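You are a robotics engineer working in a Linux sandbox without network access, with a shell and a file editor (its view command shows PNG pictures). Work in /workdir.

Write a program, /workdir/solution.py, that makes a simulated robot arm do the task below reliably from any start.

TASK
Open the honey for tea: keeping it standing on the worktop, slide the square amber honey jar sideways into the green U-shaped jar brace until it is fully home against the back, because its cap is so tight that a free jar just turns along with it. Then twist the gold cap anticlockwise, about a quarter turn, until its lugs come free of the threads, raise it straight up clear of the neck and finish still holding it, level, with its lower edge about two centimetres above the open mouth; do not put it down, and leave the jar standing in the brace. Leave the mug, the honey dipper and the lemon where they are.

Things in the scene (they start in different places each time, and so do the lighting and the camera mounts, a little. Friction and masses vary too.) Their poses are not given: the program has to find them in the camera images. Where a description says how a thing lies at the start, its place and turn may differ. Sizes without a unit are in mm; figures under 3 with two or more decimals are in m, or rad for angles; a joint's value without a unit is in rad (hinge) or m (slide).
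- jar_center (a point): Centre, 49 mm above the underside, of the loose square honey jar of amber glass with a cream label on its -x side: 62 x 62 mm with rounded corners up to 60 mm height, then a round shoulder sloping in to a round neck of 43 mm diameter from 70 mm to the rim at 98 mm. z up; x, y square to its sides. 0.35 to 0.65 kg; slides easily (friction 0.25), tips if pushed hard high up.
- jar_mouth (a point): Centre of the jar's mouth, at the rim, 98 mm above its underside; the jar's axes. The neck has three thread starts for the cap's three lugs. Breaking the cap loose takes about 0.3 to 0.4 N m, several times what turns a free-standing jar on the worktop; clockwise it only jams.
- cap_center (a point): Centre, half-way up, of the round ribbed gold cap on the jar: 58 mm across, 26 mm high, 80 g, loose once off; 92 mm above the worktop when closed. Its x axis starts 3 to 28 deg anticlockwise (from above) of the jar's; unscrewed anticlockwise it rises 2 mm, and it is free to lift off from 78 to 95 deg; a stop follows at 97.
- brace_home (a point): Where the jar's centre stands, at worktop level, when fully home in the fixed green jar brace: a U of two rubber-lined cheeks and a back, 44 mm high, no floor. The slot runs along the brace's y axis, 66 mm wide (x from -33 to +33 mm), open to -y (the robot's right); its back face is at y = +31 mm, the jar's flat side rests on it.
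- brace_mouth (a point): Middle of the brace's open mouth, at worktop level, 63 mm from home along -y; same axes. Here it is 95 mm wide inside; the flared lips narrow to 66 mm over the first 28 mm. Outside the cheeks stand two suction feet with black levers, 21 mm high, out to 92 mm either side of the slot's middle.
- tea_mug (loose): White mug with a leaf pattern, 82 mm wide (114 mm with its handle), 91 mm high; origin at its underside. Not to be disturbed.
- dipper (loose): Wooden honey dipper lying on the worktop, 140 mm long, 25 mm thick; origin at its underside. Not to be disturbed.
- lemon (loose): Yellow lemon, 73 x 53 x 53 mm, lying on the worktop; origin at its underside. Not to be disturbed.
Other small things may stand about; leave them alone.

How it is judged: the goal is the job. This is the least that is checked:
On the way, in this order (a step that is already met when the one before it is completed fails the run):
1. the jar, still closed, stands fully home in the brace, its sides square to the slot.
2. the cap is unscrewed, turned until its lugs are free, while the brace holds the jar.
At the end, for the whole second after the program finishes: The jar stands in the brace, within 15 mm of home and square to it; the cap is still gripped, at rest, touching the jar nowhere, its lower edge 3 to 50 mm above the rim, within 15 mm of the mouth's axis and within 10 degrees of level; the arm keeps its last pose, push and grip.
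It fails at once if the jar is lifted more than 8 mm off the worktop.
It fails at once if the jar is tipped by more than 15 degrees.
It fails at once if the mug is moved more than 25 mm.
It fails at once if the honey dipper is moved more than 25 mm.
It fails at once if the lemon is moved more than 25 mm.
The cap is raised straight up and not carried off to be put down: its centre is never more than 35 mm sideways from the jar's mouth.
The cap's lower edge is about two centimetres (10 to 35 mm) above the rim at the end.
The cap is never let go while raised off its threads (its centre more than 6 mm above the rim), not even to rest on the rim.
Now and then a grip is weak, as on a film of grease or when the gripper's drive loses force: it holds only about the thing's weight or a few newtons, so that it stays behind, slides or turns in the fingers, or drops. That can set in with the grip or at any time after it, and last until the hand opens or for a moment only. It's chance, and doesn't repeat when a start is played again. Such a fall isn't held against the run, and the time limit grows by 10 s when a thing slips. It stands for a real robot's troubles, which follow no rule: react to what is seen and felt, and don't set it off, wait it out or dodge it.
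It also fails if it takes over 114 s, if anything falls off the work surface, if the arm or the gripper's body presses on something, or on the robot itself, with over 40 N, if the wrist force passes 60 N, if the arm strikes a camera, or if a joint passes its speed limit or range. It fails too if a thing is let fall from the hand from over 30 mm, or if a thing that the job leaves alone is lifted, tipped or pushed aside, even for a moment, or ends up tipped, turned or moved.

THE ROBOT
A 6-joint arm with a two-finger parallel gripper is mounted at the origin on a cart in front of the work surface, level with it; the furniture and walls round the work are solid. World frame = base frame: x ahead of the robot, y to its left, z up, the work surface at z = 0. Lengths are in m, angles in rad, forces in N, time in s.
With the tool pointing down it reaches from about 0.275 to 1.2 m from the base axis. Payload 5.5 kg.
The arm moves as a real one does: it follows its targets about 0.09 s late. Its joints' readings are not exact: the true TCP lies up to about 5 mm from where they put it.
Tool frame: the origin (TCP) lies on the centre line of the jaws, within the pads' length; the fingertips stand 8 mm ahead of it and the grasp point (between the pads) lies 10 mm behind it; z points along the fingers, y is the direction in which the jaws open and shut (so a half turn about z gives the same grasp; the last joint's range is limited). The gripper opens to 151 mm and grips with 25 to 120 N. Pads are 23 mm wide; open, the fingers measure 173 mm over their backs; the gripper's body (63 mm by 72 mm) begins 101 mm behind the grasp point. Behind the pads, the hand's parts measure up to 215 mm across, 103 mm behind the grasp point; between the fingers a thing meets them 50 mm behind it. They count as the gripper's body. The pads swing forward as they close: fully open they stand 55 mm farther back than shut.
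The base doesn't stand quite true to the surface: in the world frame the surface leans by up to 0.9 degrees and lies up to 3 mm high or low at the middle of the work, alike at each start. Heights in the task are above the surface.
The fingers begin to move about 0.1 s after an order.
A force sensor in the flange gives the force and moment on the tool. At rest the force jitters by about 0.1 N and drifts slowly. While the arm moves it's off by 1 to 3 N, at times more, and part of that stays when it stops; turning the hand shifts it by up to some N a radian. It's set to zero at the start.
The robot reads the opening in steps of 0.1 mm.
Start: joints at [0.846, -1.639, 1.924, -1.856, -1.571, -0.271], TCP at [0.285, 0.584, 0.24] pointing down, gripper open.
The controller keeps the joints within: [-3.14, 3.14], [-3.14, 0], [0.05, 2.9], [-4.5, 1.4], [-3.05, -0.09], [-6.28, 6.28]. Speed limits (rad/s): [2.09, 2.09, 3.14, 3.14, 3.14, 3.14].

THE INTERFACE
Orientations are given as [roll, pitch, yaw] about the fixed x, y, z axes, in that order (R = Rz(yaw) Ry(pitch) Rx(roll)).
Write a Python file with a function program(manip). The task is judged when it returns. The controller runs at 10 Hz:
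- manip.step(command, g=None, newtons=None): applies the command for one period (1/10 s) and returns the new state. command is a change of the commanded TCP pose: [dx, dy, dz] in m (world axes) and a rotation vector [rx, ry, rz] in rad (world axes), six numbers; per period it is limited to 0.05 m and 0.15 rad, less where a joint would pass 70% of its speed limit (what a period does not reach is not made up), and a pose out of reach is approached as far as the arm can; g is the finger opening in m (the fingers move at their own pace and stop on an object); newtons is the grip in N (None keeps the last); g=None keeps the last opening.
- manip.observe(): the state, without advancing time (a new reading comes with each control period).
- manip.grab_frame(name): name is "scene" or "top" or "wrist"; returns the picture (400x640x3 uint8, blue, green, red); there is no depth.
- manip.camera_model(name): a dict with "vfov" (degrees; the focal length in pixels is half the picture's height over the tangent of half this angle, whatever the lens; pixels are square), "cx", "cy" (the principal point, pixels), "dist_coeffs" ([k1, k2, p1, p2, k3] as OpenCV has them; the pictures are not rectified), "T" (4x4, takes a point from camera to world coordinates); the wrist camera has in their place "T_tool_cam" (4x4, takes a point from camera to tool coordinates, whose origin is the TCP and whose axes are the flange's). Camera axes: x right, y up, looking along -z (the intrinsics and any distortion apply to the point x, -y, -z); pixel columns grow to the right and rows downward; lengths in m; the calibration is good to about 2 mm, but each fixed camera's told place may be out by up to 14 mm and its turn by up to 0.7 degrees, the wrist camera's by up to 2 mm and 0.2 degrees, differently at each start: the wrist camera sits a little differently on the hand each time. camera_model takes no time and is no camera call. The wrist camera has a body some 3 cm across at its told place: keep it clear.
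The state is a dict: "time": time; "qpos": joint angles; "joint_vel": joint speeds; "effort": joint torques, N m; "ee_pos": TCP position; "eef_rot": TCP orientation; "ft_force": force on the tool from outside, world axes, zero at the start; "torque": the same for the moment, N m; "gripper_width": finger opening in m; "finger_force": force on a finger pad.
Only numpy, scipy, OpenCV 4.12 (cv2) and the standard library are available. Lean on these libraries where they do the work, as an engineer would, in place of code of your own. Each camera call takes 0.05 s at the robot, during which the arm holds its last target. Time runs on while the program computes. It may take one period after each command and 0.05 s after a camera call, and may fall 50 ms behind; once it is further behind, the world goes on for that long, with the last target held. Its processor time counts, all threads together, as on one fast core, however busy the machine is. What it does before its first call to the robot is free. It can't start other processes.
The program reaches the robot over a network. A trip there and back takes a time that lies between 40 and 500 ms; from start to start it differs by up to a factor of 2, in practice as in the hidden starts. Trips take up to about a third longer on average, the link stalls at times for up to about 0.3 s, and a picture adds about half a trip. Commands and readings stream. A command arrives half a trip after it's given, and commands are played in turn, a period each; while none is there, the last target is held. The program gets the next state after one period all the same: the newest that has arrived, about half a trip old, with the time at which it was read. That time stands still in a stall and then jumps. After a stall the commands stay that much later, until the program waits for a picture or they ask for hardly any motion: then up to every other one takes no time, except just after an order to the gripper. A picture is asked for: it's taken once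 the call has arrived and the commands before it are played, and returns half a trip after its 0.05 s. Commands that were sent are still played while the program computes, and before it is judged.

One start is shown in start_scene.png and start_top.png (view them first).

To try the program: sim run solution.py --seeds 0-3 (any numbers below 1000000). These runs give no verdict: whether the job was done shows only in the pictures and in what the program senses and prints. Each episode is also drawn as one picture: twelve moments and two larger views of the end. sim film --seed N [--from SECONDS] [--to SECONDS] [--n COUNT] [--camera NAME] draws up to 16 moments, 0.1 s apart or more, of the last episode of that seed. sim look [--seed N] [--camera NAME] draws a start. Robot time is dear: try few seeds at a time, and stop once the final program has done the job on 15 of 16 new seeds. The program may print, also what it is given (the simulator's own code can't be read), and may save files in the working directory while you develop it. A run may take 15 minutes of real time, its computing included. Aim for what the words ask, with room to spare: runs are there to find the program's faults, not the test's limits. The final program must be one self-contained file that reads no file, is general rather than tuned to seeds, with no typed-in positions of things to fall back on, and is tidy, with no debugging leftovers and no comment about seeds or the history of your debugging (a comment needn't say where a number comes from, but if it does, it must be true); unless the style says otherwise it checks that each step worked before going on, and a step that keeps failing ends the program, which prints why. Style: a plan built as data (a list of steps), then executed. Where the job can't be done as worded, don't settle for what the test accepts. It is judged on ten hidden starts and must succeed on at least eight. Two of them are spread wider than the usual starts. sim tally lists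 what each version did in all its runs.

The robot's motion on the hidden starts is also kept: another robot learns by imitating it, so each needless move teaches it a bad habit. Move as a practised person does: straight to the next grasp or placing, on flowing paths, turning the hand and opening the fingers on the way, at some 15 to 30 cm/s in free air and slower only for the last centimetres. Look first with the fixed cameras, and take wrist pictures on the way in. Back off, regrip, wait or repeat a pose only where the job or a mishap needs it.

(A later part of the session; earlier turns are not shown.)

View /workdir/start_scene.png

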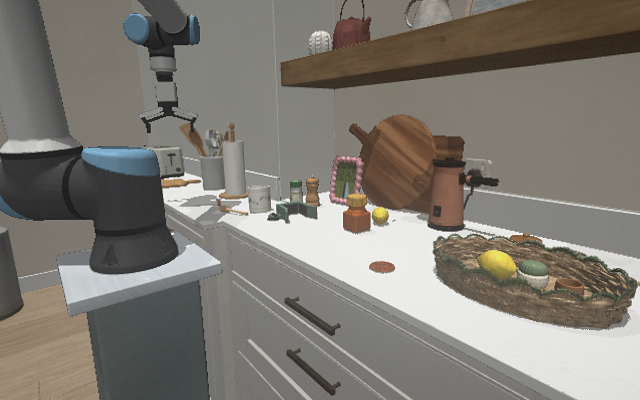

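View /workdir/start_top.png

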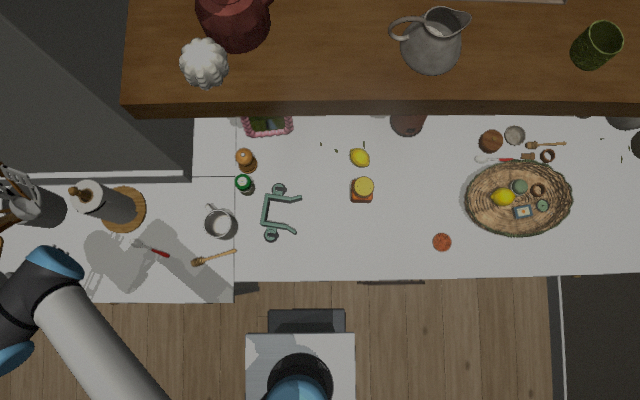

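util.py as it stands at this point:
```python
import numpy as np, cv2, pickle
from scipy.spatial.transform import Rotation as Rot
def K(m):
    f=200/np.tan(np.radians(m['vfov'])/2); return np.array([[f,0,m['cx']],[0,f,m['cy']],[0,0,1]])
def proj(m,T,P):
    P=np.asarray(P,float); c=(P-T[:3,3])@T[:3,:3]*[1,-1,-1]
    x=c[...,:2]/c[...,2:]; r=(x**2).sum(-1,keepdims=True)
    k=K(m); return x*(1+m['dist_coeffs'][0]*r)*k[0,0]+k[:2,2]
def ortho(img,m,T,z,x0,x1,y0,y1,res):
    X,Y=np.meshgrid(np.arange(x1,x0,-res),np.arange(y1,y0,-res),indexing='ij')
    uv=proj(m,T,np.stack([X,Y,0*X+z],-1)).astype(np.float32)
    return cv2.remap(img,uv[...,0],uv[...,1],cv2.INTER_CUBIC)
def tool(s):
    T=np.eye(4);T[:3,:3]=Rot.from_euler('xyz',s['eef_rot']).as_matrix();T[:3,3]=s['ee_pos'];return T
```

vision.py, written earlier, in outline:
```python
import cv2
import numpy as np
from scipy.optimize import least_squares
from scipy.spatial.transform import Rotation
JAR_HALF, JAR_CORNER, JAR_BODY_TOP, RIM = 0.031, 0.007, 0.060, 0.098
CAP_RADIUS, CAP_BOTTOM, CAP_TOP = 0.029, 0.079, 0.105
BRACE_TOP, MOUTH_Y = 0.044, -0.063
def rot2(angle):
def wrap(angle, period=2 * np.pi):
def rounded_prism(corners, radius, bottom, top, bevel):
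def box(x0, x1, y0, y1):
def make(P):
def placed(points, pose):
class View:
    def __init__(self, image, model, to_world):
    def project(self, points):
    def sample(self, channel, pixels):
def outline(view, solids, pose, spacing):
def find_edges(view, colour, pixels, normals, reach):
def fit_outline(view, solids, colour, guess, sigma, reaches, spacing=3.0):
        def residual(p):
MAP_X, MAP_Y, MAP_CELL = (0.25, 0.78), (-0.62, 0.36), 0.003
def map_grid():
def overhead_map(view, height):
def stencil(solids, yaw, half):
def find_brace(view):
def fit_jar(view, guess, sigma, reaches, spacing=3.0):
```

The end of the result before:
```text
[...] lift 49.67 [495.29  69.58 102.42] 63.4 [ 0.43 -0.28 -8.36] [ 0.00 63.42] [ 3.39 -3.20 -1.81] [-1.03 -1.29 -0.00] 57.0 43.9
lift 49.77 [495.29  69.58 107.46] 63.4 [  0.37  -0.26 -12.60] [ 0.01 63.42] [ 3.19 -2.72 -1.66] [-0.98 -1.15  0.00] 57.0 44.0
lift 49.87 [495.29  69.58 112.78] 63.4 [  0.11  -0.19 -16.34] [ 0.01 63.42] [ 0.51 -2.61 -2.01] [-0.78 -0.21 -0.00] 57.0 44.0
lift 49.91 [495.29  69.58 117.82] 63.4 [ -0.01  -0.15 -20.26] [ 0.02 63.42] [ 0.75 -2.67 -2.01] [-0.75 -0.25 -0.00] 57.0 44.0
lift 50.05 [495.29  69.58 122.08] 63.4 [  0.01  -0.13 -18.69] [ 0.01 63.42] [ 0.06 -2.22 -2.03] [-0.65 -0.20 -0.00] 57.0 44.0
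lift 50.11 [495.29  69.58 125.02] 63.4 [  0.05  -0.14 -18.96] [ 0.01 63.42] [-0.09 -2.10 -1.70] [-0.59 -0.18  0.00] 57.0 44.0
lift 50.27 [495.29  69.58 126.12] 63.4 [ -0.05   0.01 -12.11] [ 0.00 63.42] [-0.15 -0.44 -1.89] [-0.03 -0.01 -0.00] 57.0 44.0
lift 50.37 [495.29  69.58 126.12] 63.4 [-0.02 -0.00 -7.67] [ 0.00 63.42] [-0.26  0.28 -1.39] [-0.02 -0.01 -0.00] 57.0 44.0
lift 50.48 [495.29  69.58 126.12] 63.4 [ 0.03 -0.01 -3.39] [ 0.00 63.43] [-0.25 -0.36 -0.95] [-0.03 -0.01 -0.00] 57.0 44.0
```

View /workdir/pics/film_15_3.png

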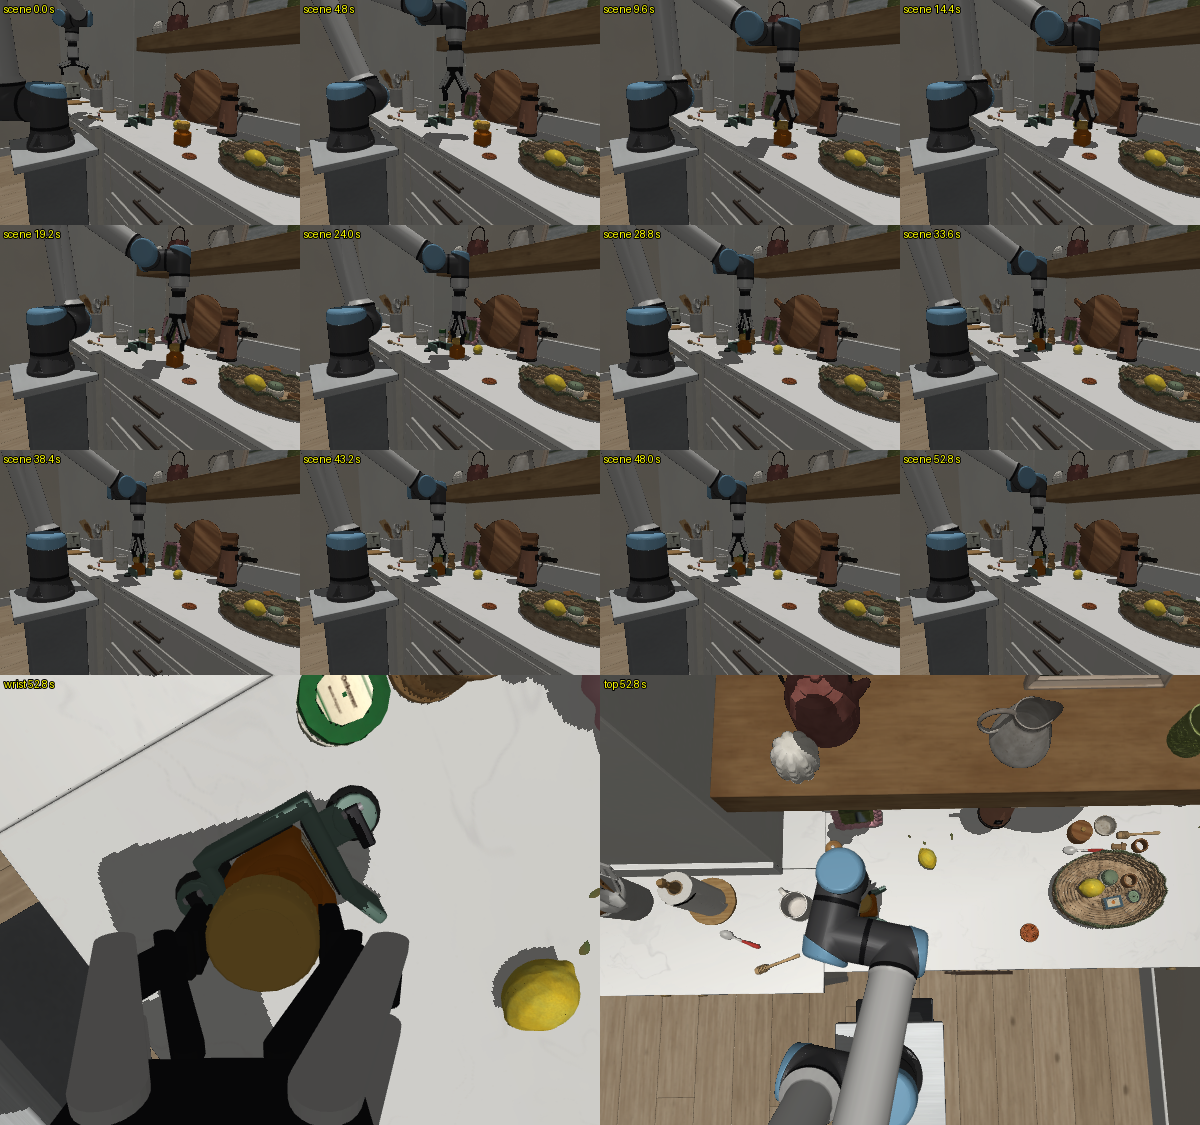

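```bash
cd /workdir; python3 -c "
from util import *
d=pickle.load(open('data/p1.pkl','rb'))
a=cv2.resize(d['top'][70:270,110:590],None,fx=4,fy=4,interpolation=cv2.INTER_CUBIC);b=cv2.resize(d['scene'][40:360,280:640],None,fx=3,fy=3,interpolation=cv2.INTER_CUBIC)
o,l=pickle.load(open('data/x0.pkl','rb'))
c=np.vstack([np.hstack([cv2.resize(np.clip(o[i]['im'][90:295,185:365]*2.,0,255).astype('uint8'),(420,480),interpolation=cv2.INTER_CUBIC) for i in r]) for r in ((3,5),(6,7))])
cv2.imwrite('pics/o.png',np.vstack([a,np.hstack([b,c])]))"
```

View /workdir/pics/o.png

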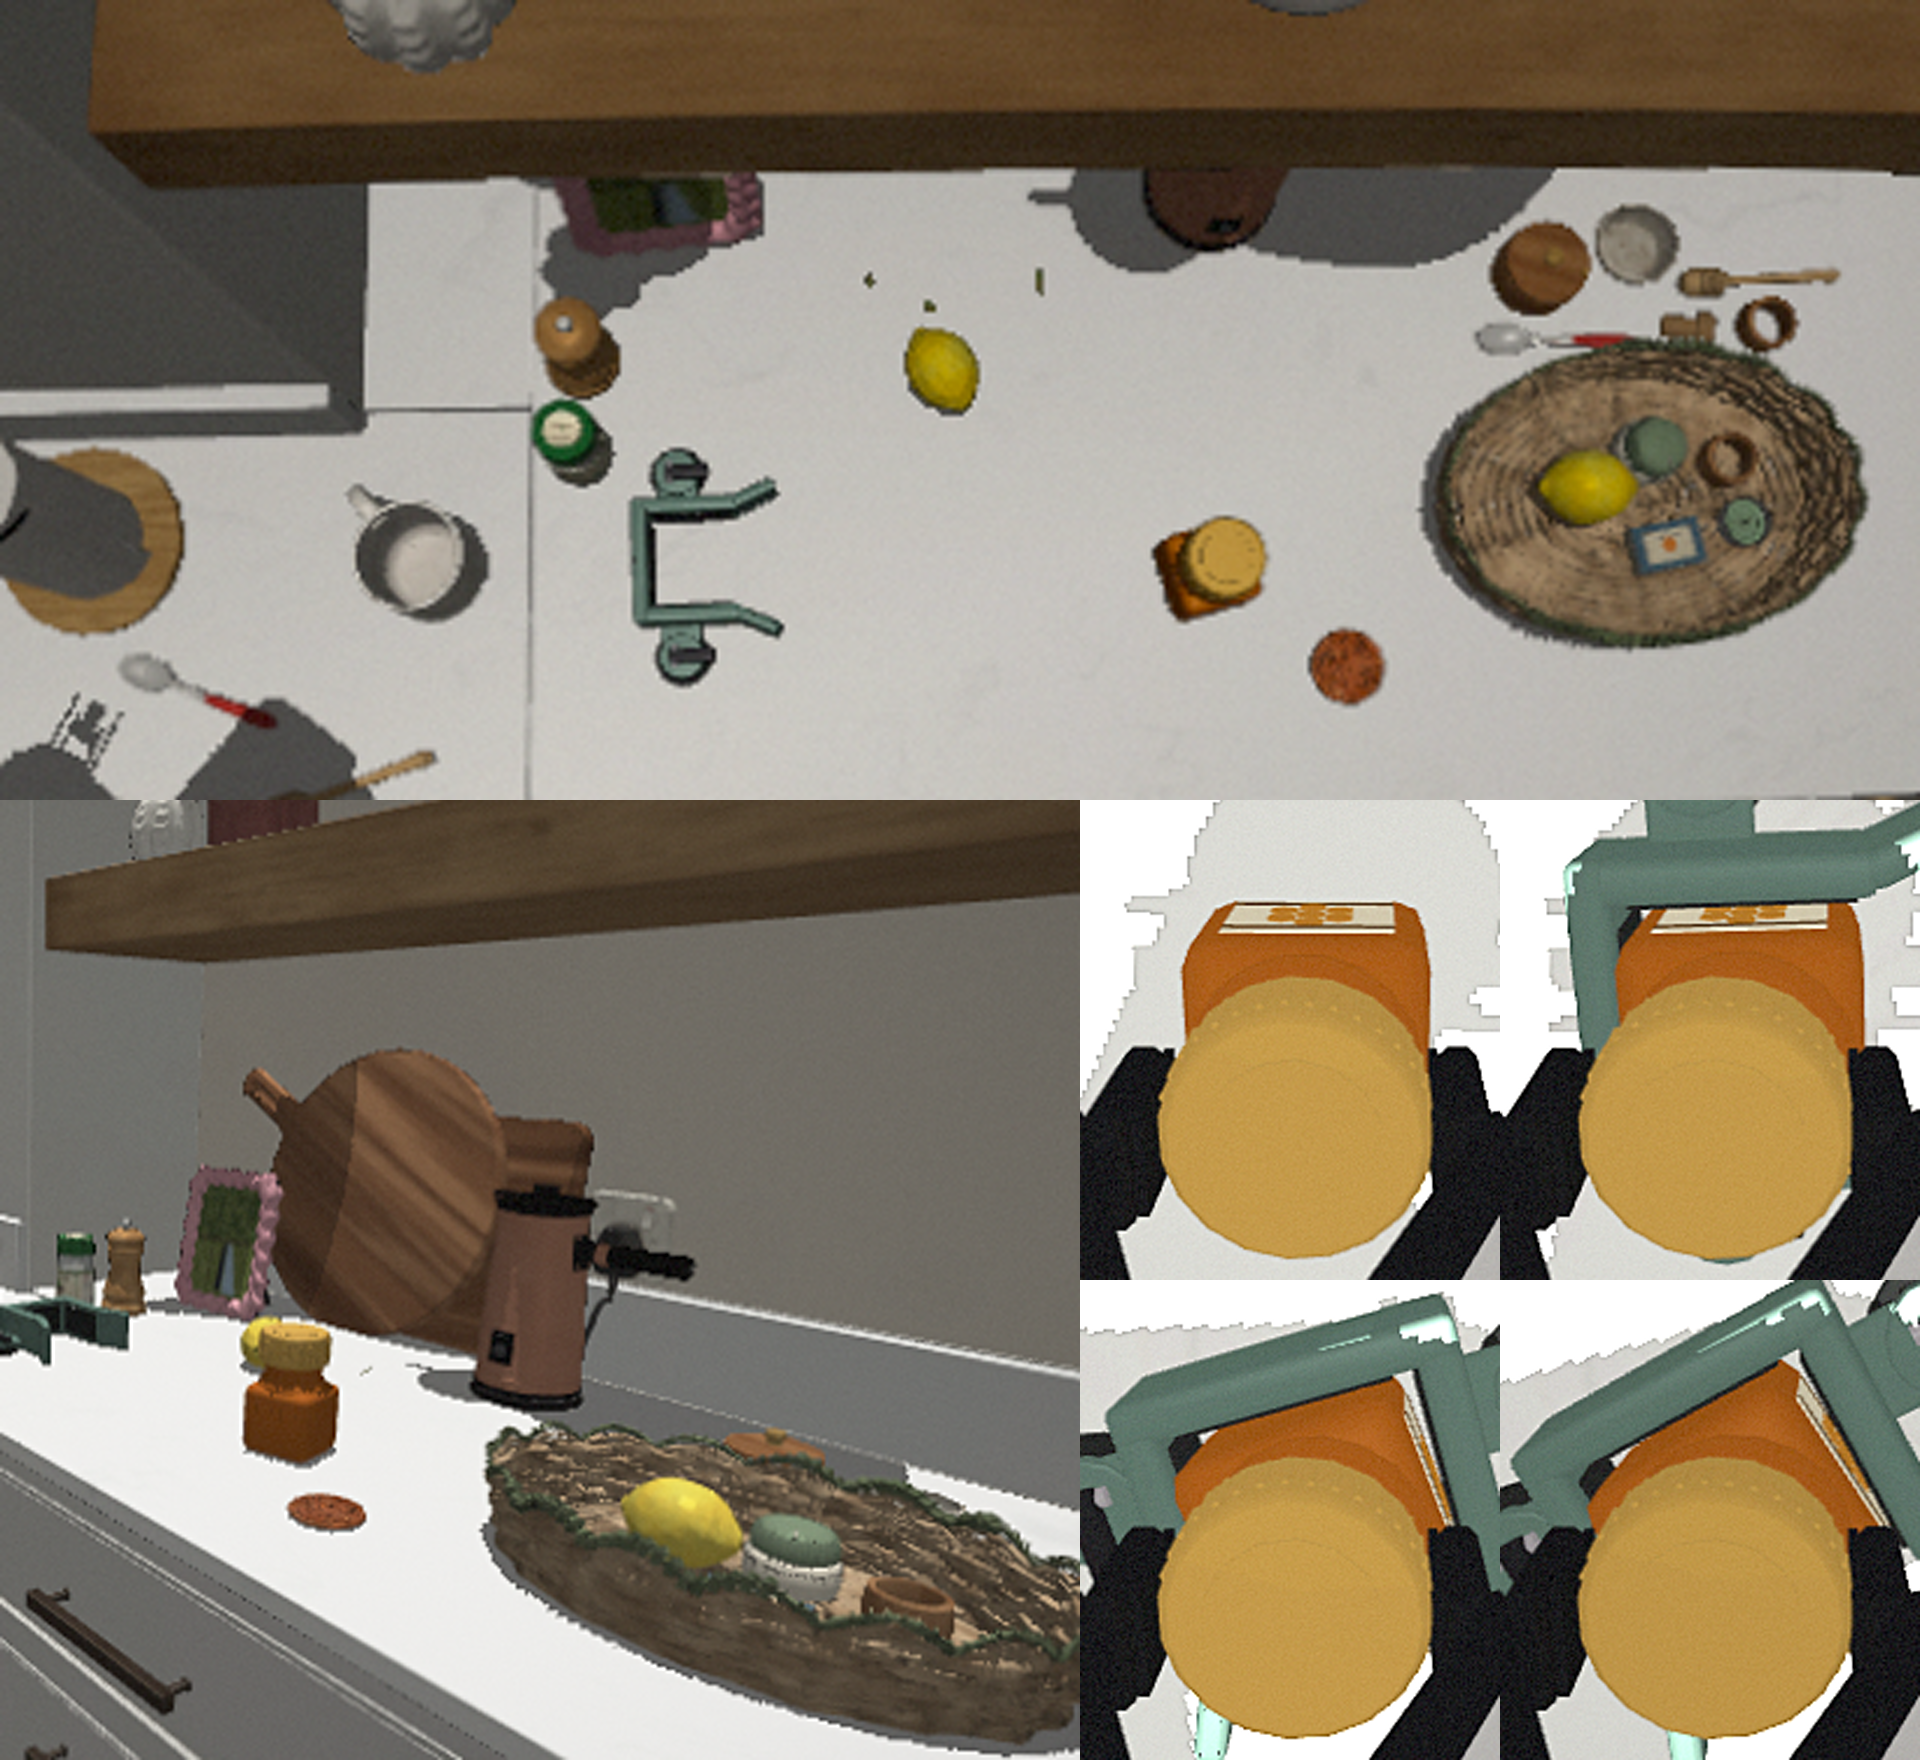

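```bash
cd /workdir; cat > t3.py <<'E'
from util import *
d=pickle.load(open('data/p1.pkl','rb'))
from scipy.optimize import least_squares
def tri(a,b):
    a=np.array(a)/4+[110,70];b=(np.array(b)-[0,800])/3+[280,40]
    r=least_squares(lambda P:np.r_[proj(d['top_m'],d['top_m']['T'],P)-a,proj(d['scene_m'],d['scene_m']['T'],P)-b],[.5,0,.1]);return r.x.round(3),r.fun.round(1)
print('shelf lo',tri((150,188),(47,947)),'hi',tri((90,132),(47,880)))
print('shaker',tri((562,428),(76,1236)),'mill',tri((563,324),(127,1221)),'cap',tri((1227,555),(295,1332)),'basket',tri((1450,490),(500,1436)))
E
python3 t3.py
```

```text
shelf lo (array([0.647, 0.324, 0.449]), array([-0.8,  1.2,  2.5, -0.2])) hi (array([0.649, 0.325, 0.532]), array([-0.9,  1.3,  3. , -0.2]))
shaker (array([0.578, 0.147, 0.1  ]), array([-1. ,  1.5,  2.3, -0.2])) mill (array([0.652, 0.145, 0.113]), array([-0.9,  1.3,  2.1, -0.2])) cap (array([ 0.476, -0.324,  0.103]), array([-2.4,  2.8,  3.1, -0.6])) basket (array([ 0.521, -0.493,  0.06 ]), array([-5.6,  4.9,  5.1, -1.4]))
```

```bash
cd /workdir; time (for s in $(seq 100 179); do sim look --seed $s --camera top >/dev/null; done); cat > t4.py <<'E'
from vision import *
import pickle
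np.set_printoptions(precision=3,suppress=True)
d=pickle.load(open('data/p1.pkl','rb'));sift=cv2.SIFT_create()
R=[]
for s in range(100,180):
    im=cv2.imread('pics/look_%d.png'%s)
    v=View(im,d['top_m'],d['top_m']['T'])
    b=find_brace(v);j=find_jar(v)
    h,sa,va=overhead_map(v,.1);m=((h>55)&(h<85)&(sa>140)).astype(np.float32);m=cv2.blur(m,(17,17));_,_,_,(c,r)=cv2.minMaxLoc(m);o=np.array([.586,.155])-map_grid()[r,c]
    rel=(j[0][:2]-b[0][:2])@rot2(b[0][3])
    R.append([s,*(b[0][:2]+o),b[0][3],b[1],b[2],*(j[0][:2]+o),*j[1],j[2],*rel])
R=np.array(R);print(R.min(0));print(R.max(0))
for k in (6,7,12,8,10):print(k);print(R[np.argsort(R[:,k])[[0,1,-3,-2,-1]]])
E
python3 t4.py
```

```text

real	6m47.972s
user	0m3.040s
sys	0m0.742s
[ WARN:0@0.498] global loadsave.cpp:275 findDecoder imread_('pics/look_100.png'): can't open/read file: check file path/integrity
Traceback (most recent call last):
  File "/workdir/t4.py", line 8, in <module>
    v=View(im,d['top_m'],d['top_m']['T'])
  File "/workdir/vision.py", line 65, in __init__
    focal = image.shape[0] / 2 / np.tan(np.radians(model["vfov"]) / 2)
            ^^^^^^^^^^^
AttributeError: 'NoneType' object has no attribute 'shape'
```

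```bash
cd /workdir; ls pics | grep look | sort -V | sed -n '5,9p;$p'; ls pics | grep -c look; mkdir -p looks; i=100; for f in $(ls pics/look_* | sort -V | tail -80); do cp $f looks/$i.png; i=$((i+1)); done; sed -i "s#pics/look_%d#looks/%d#" t4.py; python3 t4.py
```

```text
look_5.png
look_6.png
look_7.png
look_8.png
look_9.png
look_86.png
86
[100.      0.417  -0.137  -0.343   0.602   0.253   0.365  -0.431   0.196
   0.003   0.657  -0.163  -0.47 ]
[179.      0.883   0.852   0.292   0.75    0.906   0.9     0.661   0.969
   0.712   1.      0.17   -0.064]
6
[[155.      0.464  -0.017   0.025   0.731   0.831   0.365  -0.244   0.945
    0.384   1.     -0.104  -0.225]
 [123.      0.458   0.071  -0.265   0.694   0.853   0.369  -0.232   0.92
    0.368   1.     -0.006  -0.315]
 [139.      0.814   0.737  -0.343   0.71    0.831   0.855   0.345   0.931
    0.209   0.957   0.17   -0.356]
 [174.      0.785   0.766  -0.079   0.699   0.864   0.861   0.383   0.919
    0.293   1.      0.106  -0.376]
 [143.      0.798   0.737   0.079   0.669   0.864   0.9     0.48    0.923
    0.164   1.      0.081  -0.264]]
7
[[126.      0.536   0.055   0.292   0.7     0.811   0.551  -0.431   0.919
    0.409   1.     -0.126  -0.47 ]
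 [147.      0.445  -0.034   0.019   0.75    0.896   0.593  -0.414   0.878
    0.335   0.939   0.141  -0.383]
 [116.      0.847   0.824   0.231   0.689   0.689   0.751   0.642   0.826
    0.092   1.     -0.135  -0.155]
 [158.      0.857   0.827  -0.003   0.672   0.707   0.837   0.645   0.432
    0.225   0.848  -0.019  -0.182]
 [113.      0.771   0.852   0.005   0.702   0.811   0.814   0.661   0.899
    0.312   0.952   0.042  -0.191]]
12
[[126.      0.536   0.055   0.292   0.7     0.811   0.551  -0.431   0.919
    0.409   1.     -0.126  -0.47 ]
 [117.      0.54    0.042  -0.15    0.706   0.815   0.504  -0.4     0.908
    0.568   1.      0.03   -0.442]
 [101.      0.426  -0.04    0.004   0.722   0.906   0.548  -0.161   0.911
    0.551   0.99    0.122  -0.121]
 [168.      0.481  -0.127   0.128   0.719   0.839   0.379  -0.262   0.914
    0.486   1.     -0.119  -0.12 ]
 [156.      0.417  -0.1    -0.315   0.703   0.898   0.525  -0.202   0.929
    0.561   1.      0.134  -0.064]]
8
[[173.      0.78    0.819  -0.053   0.666   0.855   0.804   0.556   0.196
    0.178   0.657   0.037  -0.262]
 [146.      0.824   0.808  -0.117   0.699   0.608   0.829   0.525   0.4
    0.128   0.804   0.038  -0.281]
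 [108.      0.475  -0.024  -0.164   0.709   0.775   0.445  -0.372   0.957
    0.609   1.      0.027  -0.349]
 [140.      0.545   0.041  -0.232   0.706   0.656   0.548  -0.327   0.969
    0.552   1.      0.087  -0.358]
 [169.      0.82    0.787   0.081   0.67    0.794   0.772   0.453   0.969
    0.137   0.98   -0.074  -0.329]]
10
[[173.      0.78    0.819  -0.053   0.666   0.855   0.804   0.556   0.196
    0.178   0.657   0.037  -0.262]
 [138.      0.748   0.769   0.244   0.654   0.839   0.757   0.459   0.429
    0.047   0.681  -0.066  -0.303]
 [176.      0.466  -0.005   0.211   0.728   0.896   0.565  -0.185   0.919
    0.276   1.      0.059  -0.197]
 [177.      0.74    0.679  -0.012   0.721   0.839   0.751   0.355   0.911
    0.324   1.      0.015  -0.324]
 [179.      0.541  -0.079  -0.262   0.719   0.833   0.46   -0.26    0.914
    0.22    1.     -0.03   -0.196]]
```

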